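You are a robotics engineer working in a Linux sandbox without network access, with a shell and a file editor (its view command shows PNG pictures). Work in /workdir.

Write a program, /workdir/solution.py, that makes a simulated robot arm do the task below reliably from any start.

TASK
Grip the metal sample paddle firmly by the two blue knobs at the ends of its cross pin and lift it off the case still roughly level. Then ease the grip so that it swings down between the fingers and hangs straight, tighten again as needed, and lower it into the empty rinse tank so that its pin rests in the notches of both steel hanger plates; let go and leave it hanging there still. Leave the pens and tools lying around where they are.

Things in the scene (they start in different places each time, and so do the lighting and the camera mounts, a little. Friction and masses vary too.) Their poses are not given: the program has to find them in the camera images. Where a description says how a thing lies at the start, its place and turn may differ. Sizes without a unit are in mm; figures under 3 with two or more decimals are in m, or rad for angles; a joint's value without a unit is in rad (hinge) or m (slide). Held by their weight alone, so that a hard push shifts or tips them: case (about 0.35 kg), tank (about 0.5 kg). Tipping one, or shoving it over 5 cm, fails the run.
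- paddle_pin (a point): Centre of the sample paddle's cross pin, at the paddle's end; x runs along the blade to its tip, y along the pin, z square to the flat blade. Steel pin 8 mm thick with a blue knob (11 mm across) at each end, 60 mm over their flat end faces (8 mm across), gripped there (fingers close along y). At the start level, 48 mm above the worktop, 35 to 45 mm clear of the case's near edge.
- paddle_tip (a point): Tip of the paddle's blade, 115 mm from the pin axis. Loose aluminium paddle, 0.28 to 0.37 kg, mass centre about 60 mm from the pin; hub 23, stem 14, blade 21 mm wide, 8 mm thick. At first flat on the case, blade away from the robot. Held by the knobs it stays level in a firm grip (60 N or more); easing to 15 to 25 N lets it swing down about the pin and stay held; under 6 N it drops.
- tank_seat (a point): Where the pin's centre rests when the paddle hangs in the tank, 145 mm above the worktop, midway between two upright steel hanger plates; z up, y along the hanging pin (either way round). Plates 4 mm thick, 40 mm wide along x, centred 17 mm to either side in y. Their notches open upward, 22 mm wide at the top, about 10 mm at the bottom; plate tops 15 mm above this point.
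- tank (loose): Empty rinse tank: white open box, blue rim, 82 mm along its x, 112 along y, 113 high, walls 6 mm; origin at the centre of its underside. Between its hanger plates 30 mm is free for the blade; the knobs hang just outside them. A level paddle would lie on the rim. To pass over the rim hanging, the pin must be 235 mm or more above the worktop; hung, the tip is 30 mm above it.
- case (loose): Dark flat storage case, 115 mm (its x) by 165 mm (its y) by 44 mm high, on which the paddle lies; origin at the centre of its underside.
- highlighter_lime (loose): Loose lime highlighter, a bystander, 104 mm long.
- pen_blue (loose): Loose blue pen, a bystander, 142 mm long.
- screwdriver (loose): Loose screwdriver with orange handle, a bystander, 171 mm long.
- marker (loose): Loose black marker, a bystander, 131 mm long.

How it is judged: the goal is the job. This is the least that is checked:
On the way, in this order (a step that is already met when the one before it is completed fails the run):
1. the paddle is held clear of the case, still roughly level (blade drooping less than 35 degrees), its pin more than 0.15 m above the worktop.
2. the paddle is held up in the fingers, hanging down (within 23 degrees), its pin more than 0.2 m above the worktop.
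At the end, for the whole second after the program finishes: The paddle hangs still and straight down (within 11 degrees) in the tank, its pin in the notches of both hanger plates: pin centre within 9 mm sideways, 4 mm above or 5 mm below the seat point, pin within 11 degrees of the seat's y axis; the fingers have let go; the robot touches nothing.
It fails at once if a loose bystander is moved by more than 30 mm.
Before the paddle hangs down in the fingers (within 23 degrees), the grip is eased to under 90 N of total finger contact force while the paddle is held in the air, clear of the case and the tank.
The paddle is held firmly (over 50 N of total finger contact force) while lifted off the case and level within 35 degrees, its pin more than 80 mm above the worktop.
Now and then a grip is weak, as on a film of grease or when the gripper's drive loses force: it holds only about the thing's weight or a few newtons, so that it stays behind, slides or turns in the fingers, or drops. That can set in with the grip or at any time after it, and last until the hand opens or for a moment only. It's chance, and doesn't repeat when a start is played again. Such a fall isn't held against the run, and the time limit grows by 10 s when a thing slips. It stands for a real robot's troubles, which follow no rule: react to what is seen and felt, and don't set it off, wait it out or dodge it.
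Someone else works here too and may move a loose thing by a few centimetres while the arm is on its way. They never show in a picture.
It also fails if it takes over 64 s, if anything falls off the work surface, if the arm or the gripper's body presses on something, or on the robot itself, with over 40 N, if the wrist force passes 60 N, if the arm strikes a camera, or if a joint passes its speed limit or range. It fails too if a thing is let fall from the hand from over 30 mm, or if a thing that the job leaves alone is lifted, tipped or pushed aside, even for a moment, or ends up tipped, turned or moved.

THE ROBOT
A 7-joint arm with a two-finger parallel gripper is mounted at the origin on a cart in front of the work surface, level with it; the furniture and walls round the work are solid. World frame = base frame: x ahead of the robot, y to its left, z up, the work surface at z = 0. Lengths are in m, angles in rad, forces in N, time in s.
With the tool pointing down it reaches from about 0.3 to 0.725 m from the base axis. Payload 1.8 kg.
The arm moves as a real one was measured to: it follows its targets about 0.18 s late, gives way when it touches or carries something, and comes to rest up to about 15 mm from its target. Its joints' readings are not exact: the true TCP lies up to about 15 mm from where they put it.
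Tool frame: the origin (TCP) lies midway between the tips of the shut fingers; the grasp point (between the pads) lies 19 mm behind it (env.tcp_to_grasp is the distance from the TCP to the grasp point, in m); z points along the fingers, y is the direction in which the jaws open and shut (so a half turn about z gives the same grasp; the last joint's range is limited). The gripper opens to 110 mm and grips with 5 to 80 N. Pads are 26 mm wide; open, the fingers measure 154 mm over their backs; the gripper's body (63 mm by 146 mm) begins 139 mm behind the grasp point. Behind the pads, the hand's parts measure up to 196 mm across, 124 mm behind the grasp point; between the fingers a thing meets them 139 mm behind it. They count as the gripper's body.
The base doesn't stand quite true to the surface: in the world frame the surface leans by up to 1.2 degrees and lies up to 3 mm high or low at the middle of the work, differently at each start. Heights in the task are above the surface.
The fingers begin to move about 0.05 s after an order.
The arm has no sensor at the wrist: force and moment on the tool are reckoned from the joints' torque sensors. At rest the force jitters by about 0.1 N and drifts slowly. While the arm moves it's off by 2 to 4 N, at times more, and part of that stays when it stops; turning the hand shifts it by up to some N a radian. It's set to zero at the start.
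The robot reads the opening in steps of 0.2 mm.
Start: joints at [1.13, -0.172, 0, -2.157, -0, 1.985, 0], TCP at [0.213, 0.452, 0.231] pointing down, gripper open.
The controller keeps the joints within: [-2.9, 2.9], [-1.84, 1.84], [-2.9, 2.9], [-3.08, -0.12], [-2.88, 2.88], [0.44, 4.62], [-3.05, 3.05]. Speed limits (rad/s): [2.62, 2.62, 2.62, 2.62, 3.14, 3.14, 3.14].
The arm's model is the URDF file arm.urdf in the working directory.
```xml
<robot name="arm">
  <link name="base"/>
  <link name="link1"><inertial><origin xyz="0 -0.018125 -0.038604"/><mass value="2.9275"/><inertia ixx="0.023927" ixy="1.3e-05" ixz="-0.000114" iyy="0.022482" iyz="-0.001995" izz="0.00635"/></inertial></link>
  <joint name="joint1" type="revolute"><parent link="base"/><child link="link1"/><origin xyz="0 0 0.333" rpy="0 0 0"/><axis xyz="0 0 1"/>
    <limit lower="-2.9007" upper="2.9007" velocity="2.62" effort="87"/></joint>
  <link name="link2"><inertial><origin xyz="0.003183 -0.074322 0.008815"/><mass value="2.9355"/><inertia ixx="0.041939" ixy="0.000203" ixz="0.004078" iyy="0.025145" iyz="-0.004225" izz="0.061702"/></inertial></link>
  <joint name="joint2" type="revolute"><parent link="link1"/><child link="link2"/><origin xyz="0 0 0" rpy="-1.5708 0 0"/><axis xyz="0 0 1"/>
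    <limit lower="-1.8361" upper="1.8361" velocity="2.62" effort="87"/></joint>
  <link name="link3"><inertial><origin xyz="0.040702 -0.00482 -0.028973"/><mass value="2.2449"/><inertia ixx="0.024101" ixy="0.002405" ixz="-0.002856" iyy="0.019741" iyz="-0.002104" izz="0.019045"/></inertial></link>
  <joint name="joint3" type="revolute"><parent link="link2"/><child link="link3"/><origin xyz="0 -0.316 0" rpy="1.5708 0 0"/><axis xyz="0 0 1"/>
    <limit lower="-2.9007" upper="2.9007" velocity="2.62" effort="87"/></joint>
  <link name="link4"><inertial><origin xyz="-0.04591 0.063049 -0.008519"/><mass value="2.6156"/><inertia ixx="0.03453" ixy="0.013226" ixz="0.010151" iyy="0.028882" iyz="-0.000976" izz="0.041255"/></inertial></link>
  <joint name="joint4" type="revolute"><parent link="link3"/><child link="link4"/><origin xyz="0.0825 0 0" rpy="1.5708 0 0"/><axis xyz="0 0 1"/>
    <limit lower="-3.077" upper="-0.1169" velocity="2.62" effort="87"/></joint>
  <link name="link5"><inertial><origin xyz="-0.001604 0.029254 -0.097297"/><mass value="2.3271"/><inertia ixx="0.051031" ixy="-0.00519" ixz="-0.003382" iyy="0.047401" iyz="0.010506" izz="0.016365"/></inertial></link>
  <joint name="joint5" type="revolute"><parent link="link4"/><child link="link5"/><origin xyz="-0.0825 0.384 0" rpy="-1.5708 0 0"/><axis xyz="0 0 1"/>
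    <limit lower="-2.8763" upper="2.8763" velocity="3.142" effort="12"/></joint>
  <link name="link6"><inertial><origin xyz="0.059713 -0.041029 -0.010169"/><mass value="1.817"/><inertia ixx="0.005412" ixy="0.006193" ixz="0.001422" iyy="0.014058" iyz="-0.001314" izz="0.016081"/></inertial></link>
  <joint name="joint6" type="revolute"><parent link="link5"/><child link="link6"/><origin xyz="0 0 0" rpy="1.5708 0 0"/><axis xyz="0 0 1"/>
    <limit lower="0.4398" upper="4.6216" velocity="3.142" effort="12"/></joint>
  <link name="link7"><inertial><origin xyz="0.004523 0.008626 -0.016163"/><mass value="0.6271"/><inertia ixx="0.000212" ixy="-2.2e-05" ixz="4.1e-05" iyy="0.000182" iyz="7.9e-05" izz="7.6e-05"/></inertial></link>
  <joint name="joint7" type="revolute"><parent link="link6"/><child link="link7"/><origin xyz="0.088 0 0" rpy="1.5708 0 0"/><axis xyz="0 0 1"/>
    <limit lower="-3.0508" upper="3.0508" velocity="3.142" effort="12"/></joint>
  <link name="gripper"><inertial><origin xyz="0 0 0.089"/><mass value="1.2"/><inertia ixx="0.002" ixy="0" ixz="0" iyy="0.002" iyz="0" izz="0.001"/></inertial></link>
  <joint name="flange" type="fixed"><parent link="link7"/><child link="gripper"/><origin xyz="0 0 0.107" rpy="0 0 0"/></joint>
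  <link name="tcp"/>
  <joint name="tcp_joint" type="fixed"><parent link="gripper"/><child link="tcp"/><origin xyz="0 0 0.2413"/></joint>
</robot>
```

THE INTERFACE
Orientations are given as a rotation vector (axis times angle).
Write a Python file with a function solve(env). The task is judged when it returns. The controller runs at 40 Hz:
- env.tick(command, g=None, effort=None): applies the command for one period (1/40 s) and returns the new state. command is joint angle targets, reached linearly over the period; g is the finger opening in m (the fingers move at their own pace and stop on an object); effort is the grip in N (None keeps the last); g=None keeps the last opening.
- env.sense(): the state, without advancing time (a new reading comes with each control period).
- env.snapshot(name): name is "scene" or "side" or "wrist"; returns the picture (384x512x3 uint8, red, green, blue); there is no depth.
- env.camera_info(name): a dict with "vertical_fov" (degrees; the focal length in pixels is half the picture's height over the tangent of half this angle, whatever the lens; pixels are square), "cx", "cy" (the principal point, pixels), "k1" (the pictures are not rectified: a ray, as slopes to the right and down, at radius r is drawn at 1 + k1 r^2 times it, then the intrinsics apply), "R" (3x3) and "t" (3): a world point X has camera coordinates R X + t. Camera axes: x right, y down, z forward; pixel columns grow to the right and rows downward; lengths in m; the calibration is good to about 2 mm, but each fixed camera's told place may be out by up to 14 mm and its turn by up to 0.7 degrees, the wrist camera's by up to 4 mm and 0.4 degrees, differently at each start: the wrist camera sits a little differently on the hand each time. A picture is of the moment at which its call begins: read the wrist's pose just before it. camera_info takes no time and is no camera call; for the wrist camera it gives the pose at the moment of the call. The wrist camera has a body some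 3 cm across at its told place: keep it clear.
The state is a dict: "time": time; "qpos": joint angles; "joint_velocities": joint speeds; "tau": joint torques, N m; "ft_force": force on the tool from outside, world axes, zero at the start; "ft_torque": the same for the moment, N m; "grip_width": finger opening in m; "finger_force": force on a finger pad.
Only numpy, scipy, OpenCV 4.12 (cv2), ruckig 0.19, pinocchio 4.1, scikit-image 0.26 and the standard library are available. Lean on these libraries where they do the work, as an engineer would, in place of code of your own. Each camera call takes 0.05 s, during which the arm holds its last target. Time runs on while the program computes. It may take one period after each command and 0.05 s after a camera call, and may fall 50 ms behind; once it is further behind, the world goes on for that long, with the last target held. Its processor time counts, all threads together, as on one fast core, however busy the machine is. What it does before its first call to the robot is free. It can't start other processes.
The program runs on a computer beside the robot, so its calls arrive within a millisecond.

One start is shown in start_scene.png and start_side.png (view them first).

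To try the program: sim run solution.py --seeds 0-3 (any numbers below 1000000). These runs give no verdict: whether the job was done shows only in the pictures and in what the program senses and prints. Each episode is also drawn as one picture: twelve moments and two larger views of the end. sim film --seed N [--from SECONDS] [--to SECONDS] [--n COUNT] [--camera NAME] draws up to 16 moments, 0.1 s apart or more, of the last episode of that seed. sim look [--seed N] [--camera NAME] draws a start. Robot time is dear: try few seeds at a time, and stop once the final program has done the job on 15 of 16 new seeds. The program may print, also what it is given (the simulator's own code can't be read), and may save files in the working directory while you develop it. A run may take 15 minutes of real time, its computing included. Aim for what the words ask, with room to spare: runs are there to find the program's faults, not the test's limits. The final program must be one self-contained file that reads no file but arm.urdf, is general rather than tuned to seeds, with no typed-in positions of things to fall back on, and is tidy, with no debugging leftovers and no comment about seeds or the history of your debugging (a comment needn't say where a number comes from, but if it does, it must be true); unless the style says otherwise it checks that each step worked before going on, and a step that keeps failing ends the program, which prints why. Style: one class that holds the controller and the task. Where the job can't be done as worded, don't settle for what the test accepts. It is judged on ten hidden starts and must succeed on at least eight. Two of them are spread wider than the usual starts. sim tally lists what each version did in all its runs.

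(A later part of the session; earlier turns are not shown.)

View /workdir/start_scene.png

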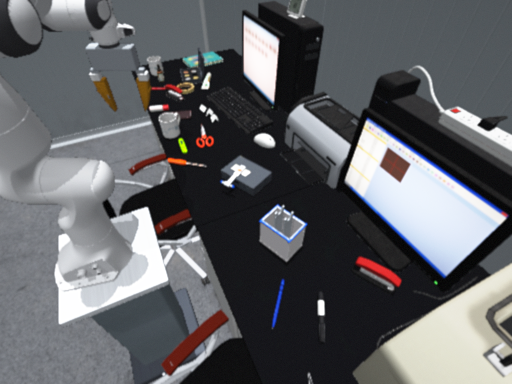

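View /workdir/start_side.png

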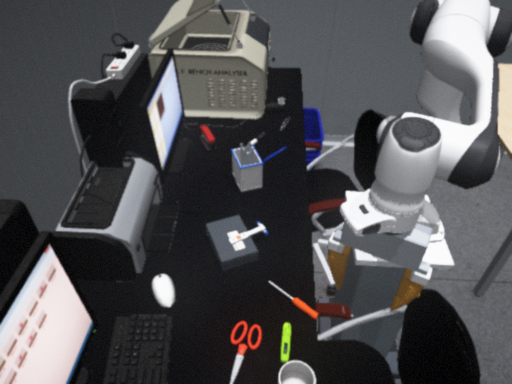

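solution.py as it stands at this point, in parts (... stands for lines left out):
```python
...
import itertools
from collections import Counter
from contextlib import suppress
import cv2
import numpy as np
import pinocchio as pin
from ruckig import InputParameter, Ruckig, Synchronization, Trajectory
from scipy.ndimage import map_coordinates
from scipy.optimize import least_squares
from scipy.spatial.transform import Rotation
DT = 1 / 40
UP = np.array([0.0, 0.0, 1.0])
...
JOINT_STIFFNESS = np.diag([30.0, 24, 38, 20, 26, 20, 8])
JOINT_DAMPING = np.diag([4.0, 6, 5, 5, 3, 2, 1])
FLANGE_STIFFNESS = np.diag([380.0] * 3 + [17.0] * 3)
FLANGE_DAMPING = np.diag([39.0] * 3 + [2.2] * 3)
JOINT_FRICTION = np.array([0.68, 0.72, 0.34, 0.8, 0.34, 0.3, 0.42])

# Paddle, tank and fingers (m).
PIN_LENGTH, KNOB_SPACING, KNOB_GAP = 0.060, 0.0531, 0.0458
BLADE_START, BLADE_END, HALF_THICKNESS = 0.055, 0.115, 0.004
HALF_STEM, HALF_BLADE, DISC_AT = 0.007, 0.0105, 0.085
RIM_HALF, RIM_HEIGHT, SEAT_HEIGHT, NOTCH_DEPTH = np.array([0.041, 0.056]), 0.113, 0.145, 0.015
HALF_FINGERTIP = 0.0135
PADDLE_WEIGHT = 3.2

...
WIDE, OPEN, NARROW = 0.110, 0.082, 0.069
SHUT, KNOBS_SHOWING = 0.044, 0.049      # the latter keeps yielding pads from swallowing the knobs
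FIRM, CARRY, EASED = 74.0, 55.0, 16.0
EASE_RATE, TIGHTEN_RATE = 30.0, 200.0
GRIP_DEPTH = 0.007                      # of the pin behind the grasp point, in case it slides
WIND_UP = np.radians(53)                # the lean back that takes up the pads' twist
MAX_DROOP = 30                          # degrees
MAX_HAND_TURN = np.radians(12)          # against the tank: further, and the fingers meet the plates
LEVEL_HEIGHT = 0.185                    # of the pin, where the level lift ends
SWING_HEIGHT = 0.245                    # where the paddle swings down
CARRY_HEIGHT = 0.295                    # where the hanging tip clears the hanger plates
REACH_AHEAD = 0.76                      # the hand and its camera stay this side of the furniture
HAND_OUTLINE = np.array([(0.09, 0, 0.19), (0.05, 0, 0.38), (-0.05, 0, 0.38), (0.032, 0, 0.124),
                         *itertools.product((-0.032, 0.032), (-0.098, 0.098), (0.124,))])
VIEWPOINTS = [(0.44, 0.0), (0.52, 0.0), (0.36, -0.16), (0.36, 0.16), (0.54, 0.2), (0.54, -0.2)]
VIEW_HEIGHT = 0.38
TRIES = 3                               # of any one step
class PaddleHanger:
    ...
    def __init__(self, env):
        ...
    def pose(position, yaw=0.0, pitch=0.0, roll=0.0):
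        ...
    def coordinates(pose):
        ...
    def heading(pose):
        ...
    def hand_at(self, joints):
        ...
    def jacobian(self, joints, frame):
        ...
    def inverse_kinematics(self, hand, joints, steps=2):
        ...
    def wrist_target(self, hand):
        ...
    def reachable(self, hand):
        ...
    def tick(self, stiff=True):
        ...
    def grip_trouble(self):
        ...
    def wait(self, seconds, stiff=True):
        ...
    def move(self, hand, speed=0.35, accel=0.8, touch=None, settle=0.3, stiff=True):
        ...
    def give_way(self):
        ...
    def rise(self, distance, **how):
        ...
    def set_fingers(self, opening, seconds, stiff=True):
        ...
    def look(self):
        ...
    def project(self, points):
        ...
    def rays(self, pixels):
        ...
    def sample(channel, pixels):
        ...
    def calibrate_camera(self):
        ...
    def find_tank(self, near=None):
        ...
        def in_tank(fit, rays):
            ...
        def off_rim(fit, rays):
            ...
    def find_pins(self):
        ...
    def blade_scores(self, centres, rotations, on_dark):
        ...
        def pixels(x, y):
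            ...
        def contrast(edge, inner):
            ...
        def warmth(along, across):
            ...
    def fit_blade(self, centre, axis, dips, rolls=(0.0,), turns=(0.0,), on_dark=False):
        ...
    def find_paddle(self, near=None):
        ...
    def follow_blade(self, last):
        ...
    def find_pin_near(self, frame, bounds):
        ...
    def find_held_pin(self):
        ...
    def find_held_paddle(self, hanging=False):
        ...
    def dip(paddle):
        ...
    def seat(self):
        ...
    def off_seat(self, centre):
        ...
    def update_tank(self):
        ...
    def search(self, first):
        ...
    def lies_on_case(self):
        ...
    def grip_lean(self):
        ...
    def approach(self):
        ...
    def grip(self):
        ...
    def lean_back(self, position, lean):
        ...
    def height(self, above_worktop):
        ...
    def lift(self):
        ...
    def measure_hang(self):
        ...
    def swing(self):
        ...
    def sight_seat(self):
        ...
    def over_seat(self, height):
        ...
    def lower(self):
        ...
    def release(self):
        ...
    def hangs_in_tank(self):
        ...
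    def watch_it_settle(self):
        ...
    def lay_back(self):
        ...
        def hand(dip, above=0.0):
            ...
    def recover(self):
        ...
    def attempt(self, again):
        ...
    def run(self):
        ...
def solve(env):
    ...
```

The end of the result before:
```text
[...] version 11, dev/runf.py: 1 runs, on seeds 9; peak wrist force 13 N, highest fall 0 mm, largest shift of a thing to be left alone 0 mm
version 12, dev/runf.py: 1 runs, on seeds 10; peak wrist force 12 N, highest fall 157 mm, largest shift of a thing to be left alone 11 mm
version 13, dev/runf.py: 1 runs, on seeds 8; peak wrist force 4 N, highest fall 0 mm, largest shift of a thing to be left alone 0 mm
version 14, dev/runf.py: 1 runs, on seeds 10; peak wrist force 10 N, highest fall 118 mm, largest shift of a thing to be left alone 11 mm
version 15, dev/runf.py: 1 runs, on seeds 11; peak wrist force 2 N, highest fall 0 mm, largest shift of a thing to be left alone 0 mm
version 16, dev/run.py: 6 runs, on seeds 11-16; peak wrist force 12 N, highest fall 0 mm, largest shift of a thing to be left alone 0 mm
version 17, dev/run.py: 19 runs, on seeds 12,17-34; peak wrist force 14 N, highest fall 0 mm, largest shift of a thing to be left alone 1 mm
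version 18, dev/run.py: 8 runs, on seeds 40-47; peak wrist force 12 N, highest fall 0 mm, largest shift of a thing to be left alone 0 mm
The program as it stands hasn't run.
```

```bash
cd /workdir && sed -n 260,525p solution.py; cat dev/fault.py
```

```text

    def rays(self, pixels):
        """Sight lines through pixels, each scaled to drop by 1 m."""
        pixels = np.asarray(pixels, float).reshape(-1, 1, 2)
        slopes = cv2.undistortPoints(pixels, self.intrinsics, self.distortion)[:, 0]
        rays = np.c_[slopes, np.ones(len(slopes))] @ self.view
        return rays / -rays[:, 2:]

    @staticmethod
    def sample(channel, pixels):
        return map_coordinates(channel, [pixels[..., 1], pixels[..., 0]], order=1, mode="nearest")

    def calibrate_camera(self):
        """Correct the camera's told place on the hand so that the fingertips appear where they are."""
        step = 0.0002
        along, across = np.arange(0, 0.022, step), np.arange(-0.065, 0.065, step)
        grid = np.stack(np.broadcast_arrays(along[:, None], across, -self.env.tcp_to_grasp), axis=-1)
        pixels = self.project(grid @ self.hand.rotation.T + self.hand.translation)
        hue = cv2.cvtColor(self.image, cv2.COLOR_RGB2HSV)[..., 0]
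        warmth = self.sample(self.warmth * ((hue > 13) & (hue < 27)), pixels)
        finger = warmth > max(20, 0.5 * np.median(warmth[:20][:, abs(across) > 0.055]))
        corners = []
        for side in (-1, 1):
            beside = abs(across - side * self.state["grip_width"] / 2) < 0.009
            covered = finger[:25, beside].mean()
            if not 0.1 < covered < 0.9:
                return False
            edge = side * (self.state["grip_width"] / 2 + 0.009 * (1 - 2 * covered))
            depth = finger[:, abs(across - edge - side * 0.001) < 0.0005].mean() * len(along) * step
            corners.append([depth + 0.0005, edge, -self.env.tcp_to_grasp])
        eye = self.hand.actInv(self.eye)
        scale = self.state["grip_width"] / (corners[1][1] - corners[0][1])
        seen = eye + scale * (np.mean(corners, axis=0) - eye)
        shift = np.array([HALF_FINGERTIP, 0, -self.env.tcp_to_grasp]) - seen
        if np.linalg.norm(shift) > 0.009:
            return False
        self.camera_shift += shift
        return True

    # ------------------------------------------------------------------ perception

    def find_tank(self, near=None):
        """Pose of the tank's rim, or None: match its outline seen from above, then fit its pixels."""
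        step = 0.003
        centre, reach, height = ((near.translation[:2], 0.15, near.translation[2]) if near is not None
                                 else (self.eye[:2] - [0.03, 0], 0.42, RIM_HEIGHT))
        rows, columns = np.nonzero(self.blue)
        if len(rows) < 100:
            return None
        rays = self.rays(np.c_[columns, rows])[:, :2]
        cells = np.round((self.eye[:2] + rays * (self.eye[2] - height) - centre + reach) / step).astype(int)
        plan = np.zeros((int(2 * reach / step),) * 2, np.float32)
        cells = cells[np.all((cells >= 0) & (cells < len(plan)), axis=1)]
        plan[cells[:, 1], cells[:, 0]] = 1
        plan = cv2.GaussianBlur(plan, (0, 0), 1.0)
        best = (0.0, None)
        for yaw in np.radians(np.arange(-90, 90, 6)):
            outline = np.zeros((51, 51), np.float32)
            box = cv2.boxPoints(((25, 25), tuple(2 * RIM_HALF / step), np.degrees(yaw)))
            cv2.polylines(outline, [np.round(box).astype(np.int32)], True, 1)
            _, score, _, cell = cv2.minMaxLoc(cv2.matchTemplate(plan, outline - outline.mean(), cv2.TM_CCORR))
            if score > best[0]:
                best = (score, np.r_[centre - reach + (np.array(cell) + 25) * step, height, yaw])
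        fit = best[1]
        if fit is None:
            return None

        def in_tank(fit, rays):
            points = self.eye[:2] + rays * (self.eye[2] - fit[2]) - fit[:2]
            return points @ pin.rpy.rpyToMatrix(0, 0, fit[3])[:2, :2]

        def off_rim(fit, rays):
            return np.max(abs(in_tank(fit, rays)) - RIM_HALF, axis=1)

        for band in (0.009, 0.005, 0.004):
            rim = rays[abs(off_rim(fit, rays)) < band]
            if len(rim) < 100:
                return None
            fit = least_squares(off_rim, fit, args=(rim,), loss="soft_l1", f_scale=0.002, max_nfev=12).x
        points = in_tank(fit, rim) / RIM_HALF
        bearings = np.unique(np.arctan2(points[:, 1], points[:, 0]) // np.radians(10))
        if len(bearings) < 18 or abs(fit[2] - RIM_HEIGHT) > 0.03:
            return None
        return self.pose(fit[:3], fit[3])

    def find_pins(self):
        """Pairs of blue blobs that could be the knobs of a level pin, as (centre, axis)."""
        # Gripped knobs sink into the pads: they show as tall slivers, and only their inner ends are sure.
        gripped = self.state["grip_width"] < PIN_LENGTH
        blue = cv2.morphologyEx(self.blue, cv2.MORPH_OPEN, np.ones((7, 1), np.uint8)) if gripped else self.blue
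        spacing = KNOB_GAP if gripped else KNOB_SPACING
        _, _, stats, centres = cv2.connectedComponentsWithStats(blue)
        sizes = stats[:, 2:4].max(axis=1)
        for pair in itertools.combinations(np.flatnonzero((stats[:, 4] >= 8) & (sizes <= 24)), 2):
            ends = centres[list(pair)]
            if not 15 < np.linalg.norm(ends[0] - ends[1]) < 110:
                continue
            if gripped:
                line = np.linspace(*ends, 400)
                between = line[self.sample(self.blue, line) == 0]
                if len(between) < 200:
                    continue
                ends = between[[0, -1]]
            first, second = self.rays(ends)
            drop = spacing / np.linalg.norm(first - second)
            sight = drop * (first + second) / 2
            size = 0.011 * self.intrinsics[0, 0] / (self.view[2] @ sight)
            if -0.04 < self.eye[2] - drop and all(0.5 * size < sizes[i] < 1.5 * size + 1 for i in pair):
                yield self.eye + sight, (first - second) * drop / spacing

    def blade_scores(self, centres, rotations, on_dark):
        """How well the blade's outline and its orange disc match the picture, for each pose."""
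        def pixels(x, y):
            local = np.stack(np.broadcast_arrays(x, y, HALF_THICKNESS), axis=-1)
            return self.project(centres[..., None, :] + local @ rotations.transpose(0, 2, 1))

        def contrast(edge, inner):
            inward = inner - edge
            inward *= 1.3 / np.linalg.norm(inward, axis=-1, keepdims=True)
            step = np.tanh((self.sample(self.grey, edge + inward) - self.sample(self.grey, edge - inward)) / 50)
            return (step if on_dark else abs(step)).mean(axis=1)

        def warmth(along, across):
            turn = np.linspace(0, 2 * np.pi, 12, endpoint=False)
            return self.sample(self.warmth, pixels(DISC_AT + along * np.cos(turn), across * np.sin(turn))).mean(axis=1)

        x = np.tile(np.r_[0.015:0.051:0.007, 0.060:0.113:0.0075], 2)
        y = np.where(x < BLADE_START, HALF_STEM, HALF_BLADE) * np.repeat([-1, 1], len(x) // 2)
        across = np.linspace(-0.007, 0.007, 5)
        sides = contrast(pixels(x, y), pixels(x, 0))
        tip = contrast(pixels(BLADE_END, across), pixels(BLADE_START, across))
        disc = (warmth(0.003, 0.003) + warmth(0.007, 0.007)) / 2 - warmth(0.013, 0.0105)
        return sides + 0.4 * tip + 2 * np.tanh(disc / 80)

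    def fit_blade(self, centre, axis, dips, rolls=(0.0,), turns=(0.0,), on_dark=False):
        """Best score and pose of a paddle on this pin, over dips, rolls and turns in degrees."""
        sight = (centre - self.eye) / (centre - self.eye)[2]
        angles = []
        for roll, turn in itertools.product(rolls, turns):
            x, y, _ = axis + np.tan(np.radians(roll)) * sight   # a rolled pin that looks the same from here
            angles += [(np.degrees(np.arctan2(-x, y)) + turn, roll, dip) for dip in dips]
        rotations = Rotation.from_euler("ZXY", angles, degrees=True).as_matrix()
        scores = self.blade_scores(centre, rotations, on_dark)
        best = np.argmax(scores)
        return scores[best], pin.SE3(rotations[best], centre)

    def find_paddle(self, near=None):
        """Pose of the paddle where it lies, or None."""
        fits = [(0.7, None)]
        for centre, axis in self.find_pins():
            if centre[2] > 0.19 or near is not None and np.linalg.norm((centre - near.translation)[:2]) > 0.12:
                continue
            dips = np.arange(-30, 91, 4.0)
            dips = dips[BLADE_END * np.sin(np.radians(dips)) < centre[2] + 0.02]
            in_tank = self.tank is not None and np.linalg.norm(self.off_seat(centre)) < 0.07
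            fits += [self.fit_blade(centre, side * axis, dips, turns=np.arange(-6, 7.0), on_dark=not in_tank)
                     for side in (1, -1)]
        paddle = max(fits, key=lambda fit: fit[0])[1]
        if paddle is None:
            return None if near is None else self.follow_blade(near)
        if self.dip(paddle) > 70 and np.cos(self.heading(paddle)) < 0:
            return paddle * self.pose(np.zeros(3), roll=np.pi)
        return paddle

    def follow_blade(self, last):
        """The paddle's pose from its blade alone, close to the last one, for when something blue hides a knob."""
        steps = np.arange(-0.009, 0.0091, 0.001)
        centres = last.translation + np.array(list(itertools.product(steps, steps, [0.0])))
        scores = self.blade_scores(centres, last.rotation[None], on_dark=True)
        return pin.SE3(last.rotation, centres[np.argmax(scores)]) if scores.max() > 1.4 else None

    def find_pin_near(self, frame, bounds):
        """Centre and axis of the pin if it lies within the bounds of a frame's origin, along its y."""
        for centre, axis in self.find_pins():
            along = axis @ frame.rotation[:, 1]
            if np.all(abs(frame.actInv(centre)) < bounds) and abs(along) > 0.85:
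                return centre, axis * np.sign(along)
        return None

    def find_held_pin(self):
        """Centre and axis of the pin between the fingers: as seen, or as last seen if the knobs are hidden."""
        self.look()
        paddle = self.hand * self.grasp
        return self.find_pin_near(self.hand, [0.02, 0.008, 0.03]) or (paddle.translation, paddle.rotation[:, 1])

    def find_held_paddle(self, hanging=False):
        """Look at the paddle in the fingers and note how it sits in them; give its dip and the match's score."""
        centre, axis = self.find_held_pin()
        dips, rolls = ((np.arange(56, 103, 2.0), np.arange(-12, 13, 2.0)) if hanging
                       else (np.arange(-16, 105, 2.0), (-3, 0, 3)))
        _, paddle = self.fit_blade(centre, axis, dips, rolls)
        roll = np.degrees(np.arcsin(paddle.rotation[2, 1]))
        fine = np.arange(-2, 2.1, 0.4)
        score, paddle = self.fit_blade(centre, axis, self.dip(paddle) + fine, roll + fine)
        self.grasp = self.hand.actInv(paddle)
        return self.dip(paddle), score

    @staticmethod
    def dip(paddle):
        """Degrees by which the blade points below level: 90 when it hangs straight."""
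        return np.degrees(np.arctan2(-paddle.rotation[2, 0], paddle.rotation[2, 2]))

    def seat(self):
        return self.tank * self.pose((SEAT_HEIGHT - RIM_HEIGHT) * UP)

    def off_seat(self, centre):
        return self.seat().actInv(centre)

    def update_tank(self):
        """Find the tank again in the last picture, turned so that its x points away from the robot."""
        tank = self.find_tank(self.tank)
        if tank is None and self.tank is not None:
            tank = self.find_tank()
        if tank is None:
            return False
        ahead = tank.translation * [1, 1, 0] if self.tank is None else self.tank.rotation[:, 0]
        self.tank = tank if tank.rotation[:, 0] @ ahead > 0 else tank * self.pose(np.zeros(3), np.pi)
        return True

    # ------------------------------------------------------------------ task

    def search(self, first):
        """Look down from one viewpoint after another until the paddle and the tank are known."""
        self.paddle = None
        for place in [*first, *VIEWPOINTS]:
            self.move(self.pose([*place, VIEW_HEIGHT]), 0.45, 1.0)
            self.look()
            if not self.calibrated and self.calibrate_camera():
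                self.calibrated = True
                self.look()
            self.update_tank()
            if self.paddle is None:
                self.paddle = self.find_paddle()
            if self.paddle is not None and self.tank is not None:
                return
        raise RuntimeError(f"the {'paddle' if self.paddle is None else 'tank'} is nowhere to be seen")

    def lies_on_case(self):
        """Whether the paddle lies as it did at the start, its knobs standing free of the case."""
        return self.rest is None or np.all(abs(self.rest.actInv(self.paddle.translation)) < [0.018, 0.05, 0.015])

    def grip_lean(self):
        """How far forward the hand leans to grip, so that it can lean back by as much of WIND_UP as may be."""
        if self.lifted or not self.lies_on_case():
            return 0.0
        centre, yaw = self.paddle.translation, self.heading(self.paddle)
        leans = [lean for lean in np.radians(np.arange(0, 37, 3))
                 if all(self.reachable(self.pose(centre + above * UP, yaw, lean)) for above in (0.0, 0.05))]
        enough = (lean for lean in leans
                  if lean > 0.4 * WIND_UP and self.reachable(self.pose(centre + 0.02 * UP, yaw, lean - WIND_UP)))
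        return next(enough, max(leans, default=0.0))

    def approach(self):
        """Bring the open fingers round the knobs in stages, following the paddle if it is moved."""
        lean, free = self.grip_lean(), self.lies_on_case()
        heights = [max(0.05, 0.22 - self.paddle.translation[2]), 0.05, 0.0]
        stage = int(np.linalg.norm(self.paddle.translation - self.target[:3]) < 0.09)
        for _ in range(9):
            aim = self.paddle.translation
            hand = self.pose(aim + heights[stage] * UP, self.heading(self.paddle), lean if stage else lean / 3)
            hand = hand * self.pose(-GRIP_DEPTH * UP)
            self.opening = OPEN if free else NARROW
            if stage < 2:
                self.move(hand, settle=0.1 + 0.2 * stage)
            elif self.move(hand, 0.1 if free else 0.035, touch=7.0):
                self.rise(0.0015, settle=0.15)
# weakens the commanded grip once: (phase, delay, force, duration)
def FAULT(r,g,effort):
    phase,delay,force,dur=CASE; t=r.e.sense()['time']; r.fake=0
    if getattr(r,'phase','')==phase and not hasattr(r,'t0'): r.t0=t+delay
    if hasattr(r,'t0') and t>=r.t0 and not getattr(r,'over',0):
        if not hasattr(r,'said'): r.said=1; print(' FAULT at %.1f'%t,CASE)
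        if t>r.t0+dur or g>.07: r.over=1; return effort
        if force==0:
            r.drop=1
        return min(effort,max(force,5))
    return effort
```

```bash
cd /workdir && python3 - <<'E'
exec(open('dev/ed.py').read())
rep("0.060, 0.0531, 0.0458","0.060, 0.0531, 0.0465")
rep("""            x, y, _ = axis + np.tan(np.radians(roll)) * sight   # a rolled pin that looks the same from here
""","""            x, y, _ = axis + (np.tan(np.radians(roll)) - axis[2]) * sight   # rolled, yet looking the same
""")
save()
E
cat solution.py dev/trace.py dev/rec.py > dev/run.py; sim run dev/run.py --seeds 48-49
```

```text
seed 48: ran (46.34 s, 0.37 s of it while the program computed)
  peaks (forces smoothed over 0.04 s; joint_speed as a share of its limit): {'wrist_N': 5.16, 'joint_speed': 0.49}
  printed:
     1.9 calibrate_camera True [-5.3 -2.9 -1.2]
     2.0 search [492.4 157.7  43.9] y-3.6 r-0.0 d-6.0 T [ 496.4 -175.3  117.7] y0.8 r0.0 d-0.0
     2.0 grip_lean 36
     6.0 approach [484.7 159.7  42.7] y-0.9 r0.0 d2.0 in hand [-1.4  0.4  5.9] y0.4 r-0.3 d-33.9
       w/ff 65.6/0 63.4/0 61.3/0 59.1/1 55.4/33 54.5/36 54.1/41 53.4/46 53.0/51 52.5/56 52.1/61 49.1/27 47.3/32 46.2/35 45.6/36 45.3/37 45.1/37 45.1/37 44.9/37 44.9/37
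    grip failed at 6.8 s: the grip is only 37 N
     8.1 grip_lean 36
     9.8 approach [485.6 159.4  43.2] y-0.7 r0.0 d2.0 in hand [-0.3 -0.1  7.1] y0.5 r-0.4 d-34.0
     10.6 grip [-0.3 -0.   7.1] y0.5 r-0.4 d-34.0
     12.5 find_held_paddle droop 8.0 score 3.03 lean -8
     13.8 find_held_paddle droop 61.2 score 2.98 lean -17
    lift failed at 13.8 s: a grip of 37 N does not keep the paddle level
     15.0 find_held_paddle droop 71.6 score 2.97 lean -0
     19.5 grip_lean 36
     22.6 approach [489.5 157.   43.1] y-1.6 r0.0 d2.0 in hand [-0.7 -0.8  7.1] y0.3 r-0.4 d-34.0
     23.4 grip [-0.7 -0.8  7.1] y0.3 r-0.4 d-34.0
     25.2 find_held_paddle droop 7.6 score 3.09 lean -8
     26.5 find_held_paddle droop 61.2 score 2.96 lean -17
    lift failed at 26.6 s: a grip of 37 N does not keep the paddle level
     27.8 find_held_paddle droop 71.6 score 2.96 lean -0
     32.0 grip_lean 36
     35.1 approach [488.7 158.3  42.5] y-1.8 r0.0 d2.0 in hand [-1.  -0.3  7. ] y0.1 r-0.1 d-34.0
     35.9 grip [-1.  -0.4  7. ] y0.1 r-0.1 d-34.0
     37.8 find_held_paddle droop 7.2 score 3.11 lean -8
     39.1 find_held_paddle droop 60.8 score 2.95 lean -17
    lift failed at 39.1 s: a grip of 37 N does not keep the paddle level
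    giving up: the lift step failed 3 times
     40.3 find_held_paddle droop 71.6 score 2.99 lean -0
    saved data/r_21301_839.pkl
seed 49: ran (27.07 s, 0.6 s of it while the program computed)
  peaks (forces smoothed over 0.04 s; joint_speed as a share of its limit): {'wrist_N': 5.65, 'joint_speed': 0.49}
  printed:
     1.9 calibrate_camera True [-2.4  0.7 -2. ]
     2.0 search [467.7 256.5  56.8] y12.5 r0.0 d2.0 T [ 614.7 -225.1  119.4] y22.5 r0.0 d-0.0
     2.0 grip_lean 36
     6.2 approach [465.2 258.9  54.2] y11.2 r0.0 d2.0 in hand [-0.7  0.5  6.5] y0.1 r-0.0 d-33.9
     7.0 grip [-1.1  0.2  5.8] y0.1 r-0.0 d-33.9
     8.9 find_held_paddle droop 2.0 score 2.67 lean -8
     10.1 find_held_paddle droop 8.0 score 1.74 lean -17
    lifted, drooping by 8 degrees
     10.1 lift [-1.2  0.   5.6] y1.8 r-1.8 d24.9 lean -17
     14.3 measure_hang [-1.3  0.1  5.4] y0.9 r0.1 d87.6 e55
    swung down to 87 degrees
    the paddle has shifted in the grip
     17.4 measure_hang [-2.4  0.6  2.1] y-0.5 r-2.6 d83.3 e55
     17.4 sight_seat [  3.7   4.9 155.4] g [-2.4  0.6  2.1] T [ 611.3 -230.2  110.7] y22.8 r F [ 1.1  1.4 -3.1]
     18.3 sight_seat [  1.9  -0.2 152.6] g [-0.8  0.2  6.2] T [ 611.4 -230.2  112.1] y22.6 r F [ 0.7  1.2 -4.4]
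     19.8 sight_seat [-0.1 -1.1 86.4] g [-0.9  0.2  6.1] T [ 611.1 -229.3  111. ] y22.6 r F [ 1.1  1.8 -2.5]
     21.1 sight_seat [-0.9 -1.6 26.1] g [-1.   0.1  6.2] T [ 611.4 -228.1  112.6] y22.4 r F [ 0.8  0.8 -2.2]
     22.4 sight_seat [ 0.1 -0.7  1.5] g [-1.2  0.3  5.2] T [ 611.  -228.   112.3] y22.6 r F [-0.9  1.3  3.1]
     24.3 hangs_in_tank True [array([-0.1, -0.5,  1.8])]
    done at 25.2 s: the paddle hangs still in the tank
    saved data/r_21301_7100.pkl
seed 48 drawn, picture: /workdir/pics/film_54_48.png
seed 49 drawn, picture: /workdir/pics/film_54_49.png
2 run
```

```bash
cd /workdir && python3 - <<'E'
import pickle,numpy as np
for f in ('data/r_21301_839.pkl','data/r_21301_7100.pkl'):
    log,shots=pickle.load(open(f,'rb'))
    print(f)
    i=0
    while i<len(log)-1:
        if log[i]['grip_width']>=.0625 and log[i+1]['grip_width']<.0625:
            print('%.2f'%log[i]['time'],*['%.1f/%.0f(%.0f,%.0f)'%(l['grip_width']*1e3,l['finger_force'],l['g']*1e3,l['eff']) for l in log[i:i+22]])
        if log[i]['grip_width']<.061 and log[i+1]['grip_width']>=.061:
            print('  open %.2f'%log[i]['time'],*['%.1f/%.0f(%.0f,%.0f)'%(l['grip_width']*1e3,l['finger_force'],l['g']*1e3,l['eff']) for l in log[i-14:i+3]])
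        i+=1
E
sed -n 1,60p dev/soft.py
```

View /workdir/pics/film_54_48.png

```text
data/r_21301_839.pkl
6.33 63.4/0(56,16) 61.3/0(44,21) 59.1/1(44,26) 55.4/33(44,31) 54.5/36(44,36) 54.1/41(44,41) 53.4/46(44,46) 53.0/51(44,51) 52.5/56(44,56) 52.1/61(44,61) 49.1/27(44,66) 47.3/32(44,71) 46.2/35(44,74) 45.6/36(44,74) 45.3/37(44,74) 45.1/37(44,74) 45.1/37(44,74) 44.9/37(44,74) 44.9/37(44,74) 48.2/16(69,16) 49.9/16(69,16) 53.0/6(69,16)
  open 6.88 52.5/56(44,56) 52.1/61(44,61) 49.1/27(44,66) 47.3/32(44,71) 46.2/35(44,74) 45.6/36(44,74) 45.3/37(44,74) 45.1/37(44,74) 45.1/37(44,74) 44.9/37(44,74) 44.9/37(44,74) 48.2/16(69,16) 49.9/16(69,16) 53.0/6(69,16) 58.6/0(69,16) 63.0/0(69,16) 65.4/0(69,16)
10.15 63.4/0(56,16) 61.3/0(44,21) 59.1/1(44,26) 54.9/12(44,31) 50.6/24(44,36) 48.2/29(44,41) 46.9/33(44,46) 46.0/35(44,51) 45.6/36(44,56) 45.3/37(44,61) 45.1/37(44,66) 44.9/37(44,71) 44.9/37(44,74) 44.9/37(44,74) 44.9/37(44,74) 44.9/37(44,74) 44.9/37(44,74) 44.9/37(44,74) 44.9/37(44,74) 44.9/37(44,74) 44.9/37(44,74) 44.9/37(44,74)
  open 18.30 47.7/25(44,25) 47.7/25(44,25) 47.7/25(44,25) 47.7/25(44,25) 47.7/25(44,25) 47.7/25(44,25) 47.7/25(44,25) 47.7/25(44,25) 47.7/25(44,25) 47.7/25(44,25) 47.7/25(44,25) 49.7/16(69,16) 50.4/16(69,16) 53.6/5(69,16) 59.3/0(69,16) 63.2/0(69,16) 65.6/0(69,16)
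22.90 63.4/0(56,16) 61.3/0(44,21) 59.1/1(44,26) 54.9/12(44,31) 50.6/24(44,36) 48.2/29(44,41) 46.9/33(44,46) 46.0/35(44,51) 45.6/36(44,56) 45.3/37(44,61) 45.1/37(44,66) 44.9/37(44,71) 44.9/37(44,74) 44.9/37(44,74) 44.9/37(44,74) 44.9/37(44,74) 44.9/37(44,74) 44.9/37(44,74) 44.9/37(44,74) 44.9/37(44,74) 44.9/37(44,74) 44.9/37(44,74)
  open 30.85 47.7/25(44,25) 47.7/25(44,25) 47.7/25(44,25) 47.7/25(44,25) 47.7/25(44,25) 47.7/25(44,25) 47.7/25(44,25) 47.7/25(44,25) 47.7/25(44,25) 47.7/25(44,25) 47.7/25(44,25) 49.7/16(69,16) 50.4/16(69,16) 53.6/5(69,16) 59.3/0(69,16) 63.2/0(69,16) 65.6/0(69,16)
35.45 63.4/0(56,16) 61.3/0(44,21) 59.1/1(44,26) 54.9/12(44,31) 50.6/24(44,36) 48.2/29(44,41) 46.9/33(44,46) 46.0/35(44,51) 45.6/36(44,56) 45.3/37(44,61) 45.1/37(44,66) 44.9/37(44,71) 44.9/37(44,74) 44.9/37(44,74) 44.9/37(44,74) 44.9/37(44,74) 44.9/37(44,74) 44.9/37(44,74) 44.9/37(44,74) 44.9/37(44,74) 44.9/37(44,74) 44.9/37(44,74)
  open 43.42 47.7/25(44,25) 47.7/25(44,25) 47.7/25(44,25) 47.7/25(44,25) 47.7/25(44,25) 47.7/25(44,25) 47.7/25(44,25) 47.7/25(44,25) 47.7/25(44,25) 47.7/25(44,25) 47.7/25(44,25) 49.7/16(69,16) 50.4/16(69,16) 53.6/5(69,16) 59.3/0(69,16) 63.2/0(69,16) 65.6/0(69,16)
data/r_21301_7100.pkl
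6.55 63.4/0(56,16) 61.3/0(44,21) 59.1/1(44,26) 55.4/33(44,31) 54.5/36(44,36) 54.1/41(44,41) 53.6/46(44,46) 53.0/51(44,51) 52.5/56(44,56) 52.1/61(44,61) 51.4/66(44,66) 51.0/71(44,71) 50.8/74(44,74) 50.6/74(44,74) 50.6/74(44,74) 50.6/74(44,74) 50.6/74(44,74) 50.6/74(44,74) 50.6/74(44,74) 50.6/74(44,74) 50.6/74(44,74) 50.6/74(44,74)
  open 22.90 53.2/46(54,55) 53.8/41(55,55) 54.3/36(55,55) 54.9/31(56,55) 55.4/27(57,55) 55.8/22(57,55) 56.5/17(58,55) 56.9/13(58,55) 57.3/8(59,55) 57.8/3(60,55) 58.4/2(60,55) 58.9/1(61,55) 59.5/1(61,55) 60.0/0(62,55) 60.6/0(64,55) 61.3/0(67,55) 62.1/0(71,55)

# ---- development: study a soft grip, if one happens ----
class _Soft(Exception): pass
_t=PaddleHanger.tick
def _tick(s,stiff=True):
    _t(s,stiff); st=s.state
    if not hasattr(s,'exp') and s.env.phase in('grip','lift','swing','lower') and st['finger_force']>5 and st['grip_width']<.0502 and s.target[2]>(.28 if s.env.phase=='lower' else 0) and st['time']<22:
        s.n=getattr(s,'n',0)+1
        if s.n>8: s.exp=1; raise _Soft
PaddleHanger.tick=_tick
def _study(s):
    print('SOFT at',s.state['time'],s.env.phase); s.lifted=False; s.regripped=True; s.firm_force=0
    s.recover(); s.approach(); lean=s.target[4]; first=True
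    for depth,g in ((6,.0425),(6,.041),(2,.0415),(10,.0415),(6,.039),(6,.036)):
        if s.state['time']>56: return
        s.wait(.1); s.look(); p=s.find_paddle(s.paddle); s.paddle=p
        s.move(s.pose(p.translation,s.heading(p),lean)*s.pose([0,0,-depth*1e-3]),.1,settle=.25); s.look(); p=s.find_paddle(p); s.grasp=s.hand.actInv(p)
        s.effort=s.wanted_effort=73; s.set_fingers(.056,.2); o=[]; top=0
        for s.opening in np.r_[np.linspace(.054,g,12),[g]*4]:
            s.tick(); s.tick(); f=s.state['finger_force']; o.append('%.1f/%.0f'%(s.state['grip_width']*1e3,f))
        print((depth,g),s.grasp.translation*1e3,*o); s.holding=True
        down=s.pose(s.target[:3],*s.target[3:]); start=s.target[:3].copy(); o=[]
        for z in (.02,.05,.085):
            s.move(s.lean_back(start+z*UP,lean-WIND_UP),.2,.7,settle=.05); o.append(s.dip(s.find_held_paddle()))
        print('    droop',np.array(o),'w %.1f ff %.0f lean %.0f t %.1f'%(s.state['grip_width']*1e3,s.state['finger_force'],np.degrees(s.target[4]),s.state['time']))
        if first:
            first=False; s.move(s.lean_back(start+.14*UP,np.radians(15)),.2,.7,settle=0); o=[s.dip(s.find_held_paddle()) for k in range(6)]; print('    air +15',np.array(o))
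            s.move(s.lean_back(start+.14*UP,np.radians(-20)),.2,.7,settle=0); o=[s.dip(s.find_held_paddle()) for k in range(12)]; print('    air',np.degrees(s.target[4]),np.array(o))
            s.recover(); s.approach(); continue
        s.move(down,.2,.7,settle=.1); s.let_go()
_r=PaddleHanger.run
def _run(s):
    s.env.phase=''
    try: _r(s)
    except _Soft: _study(s)
PaddleHanger.run=_run
```

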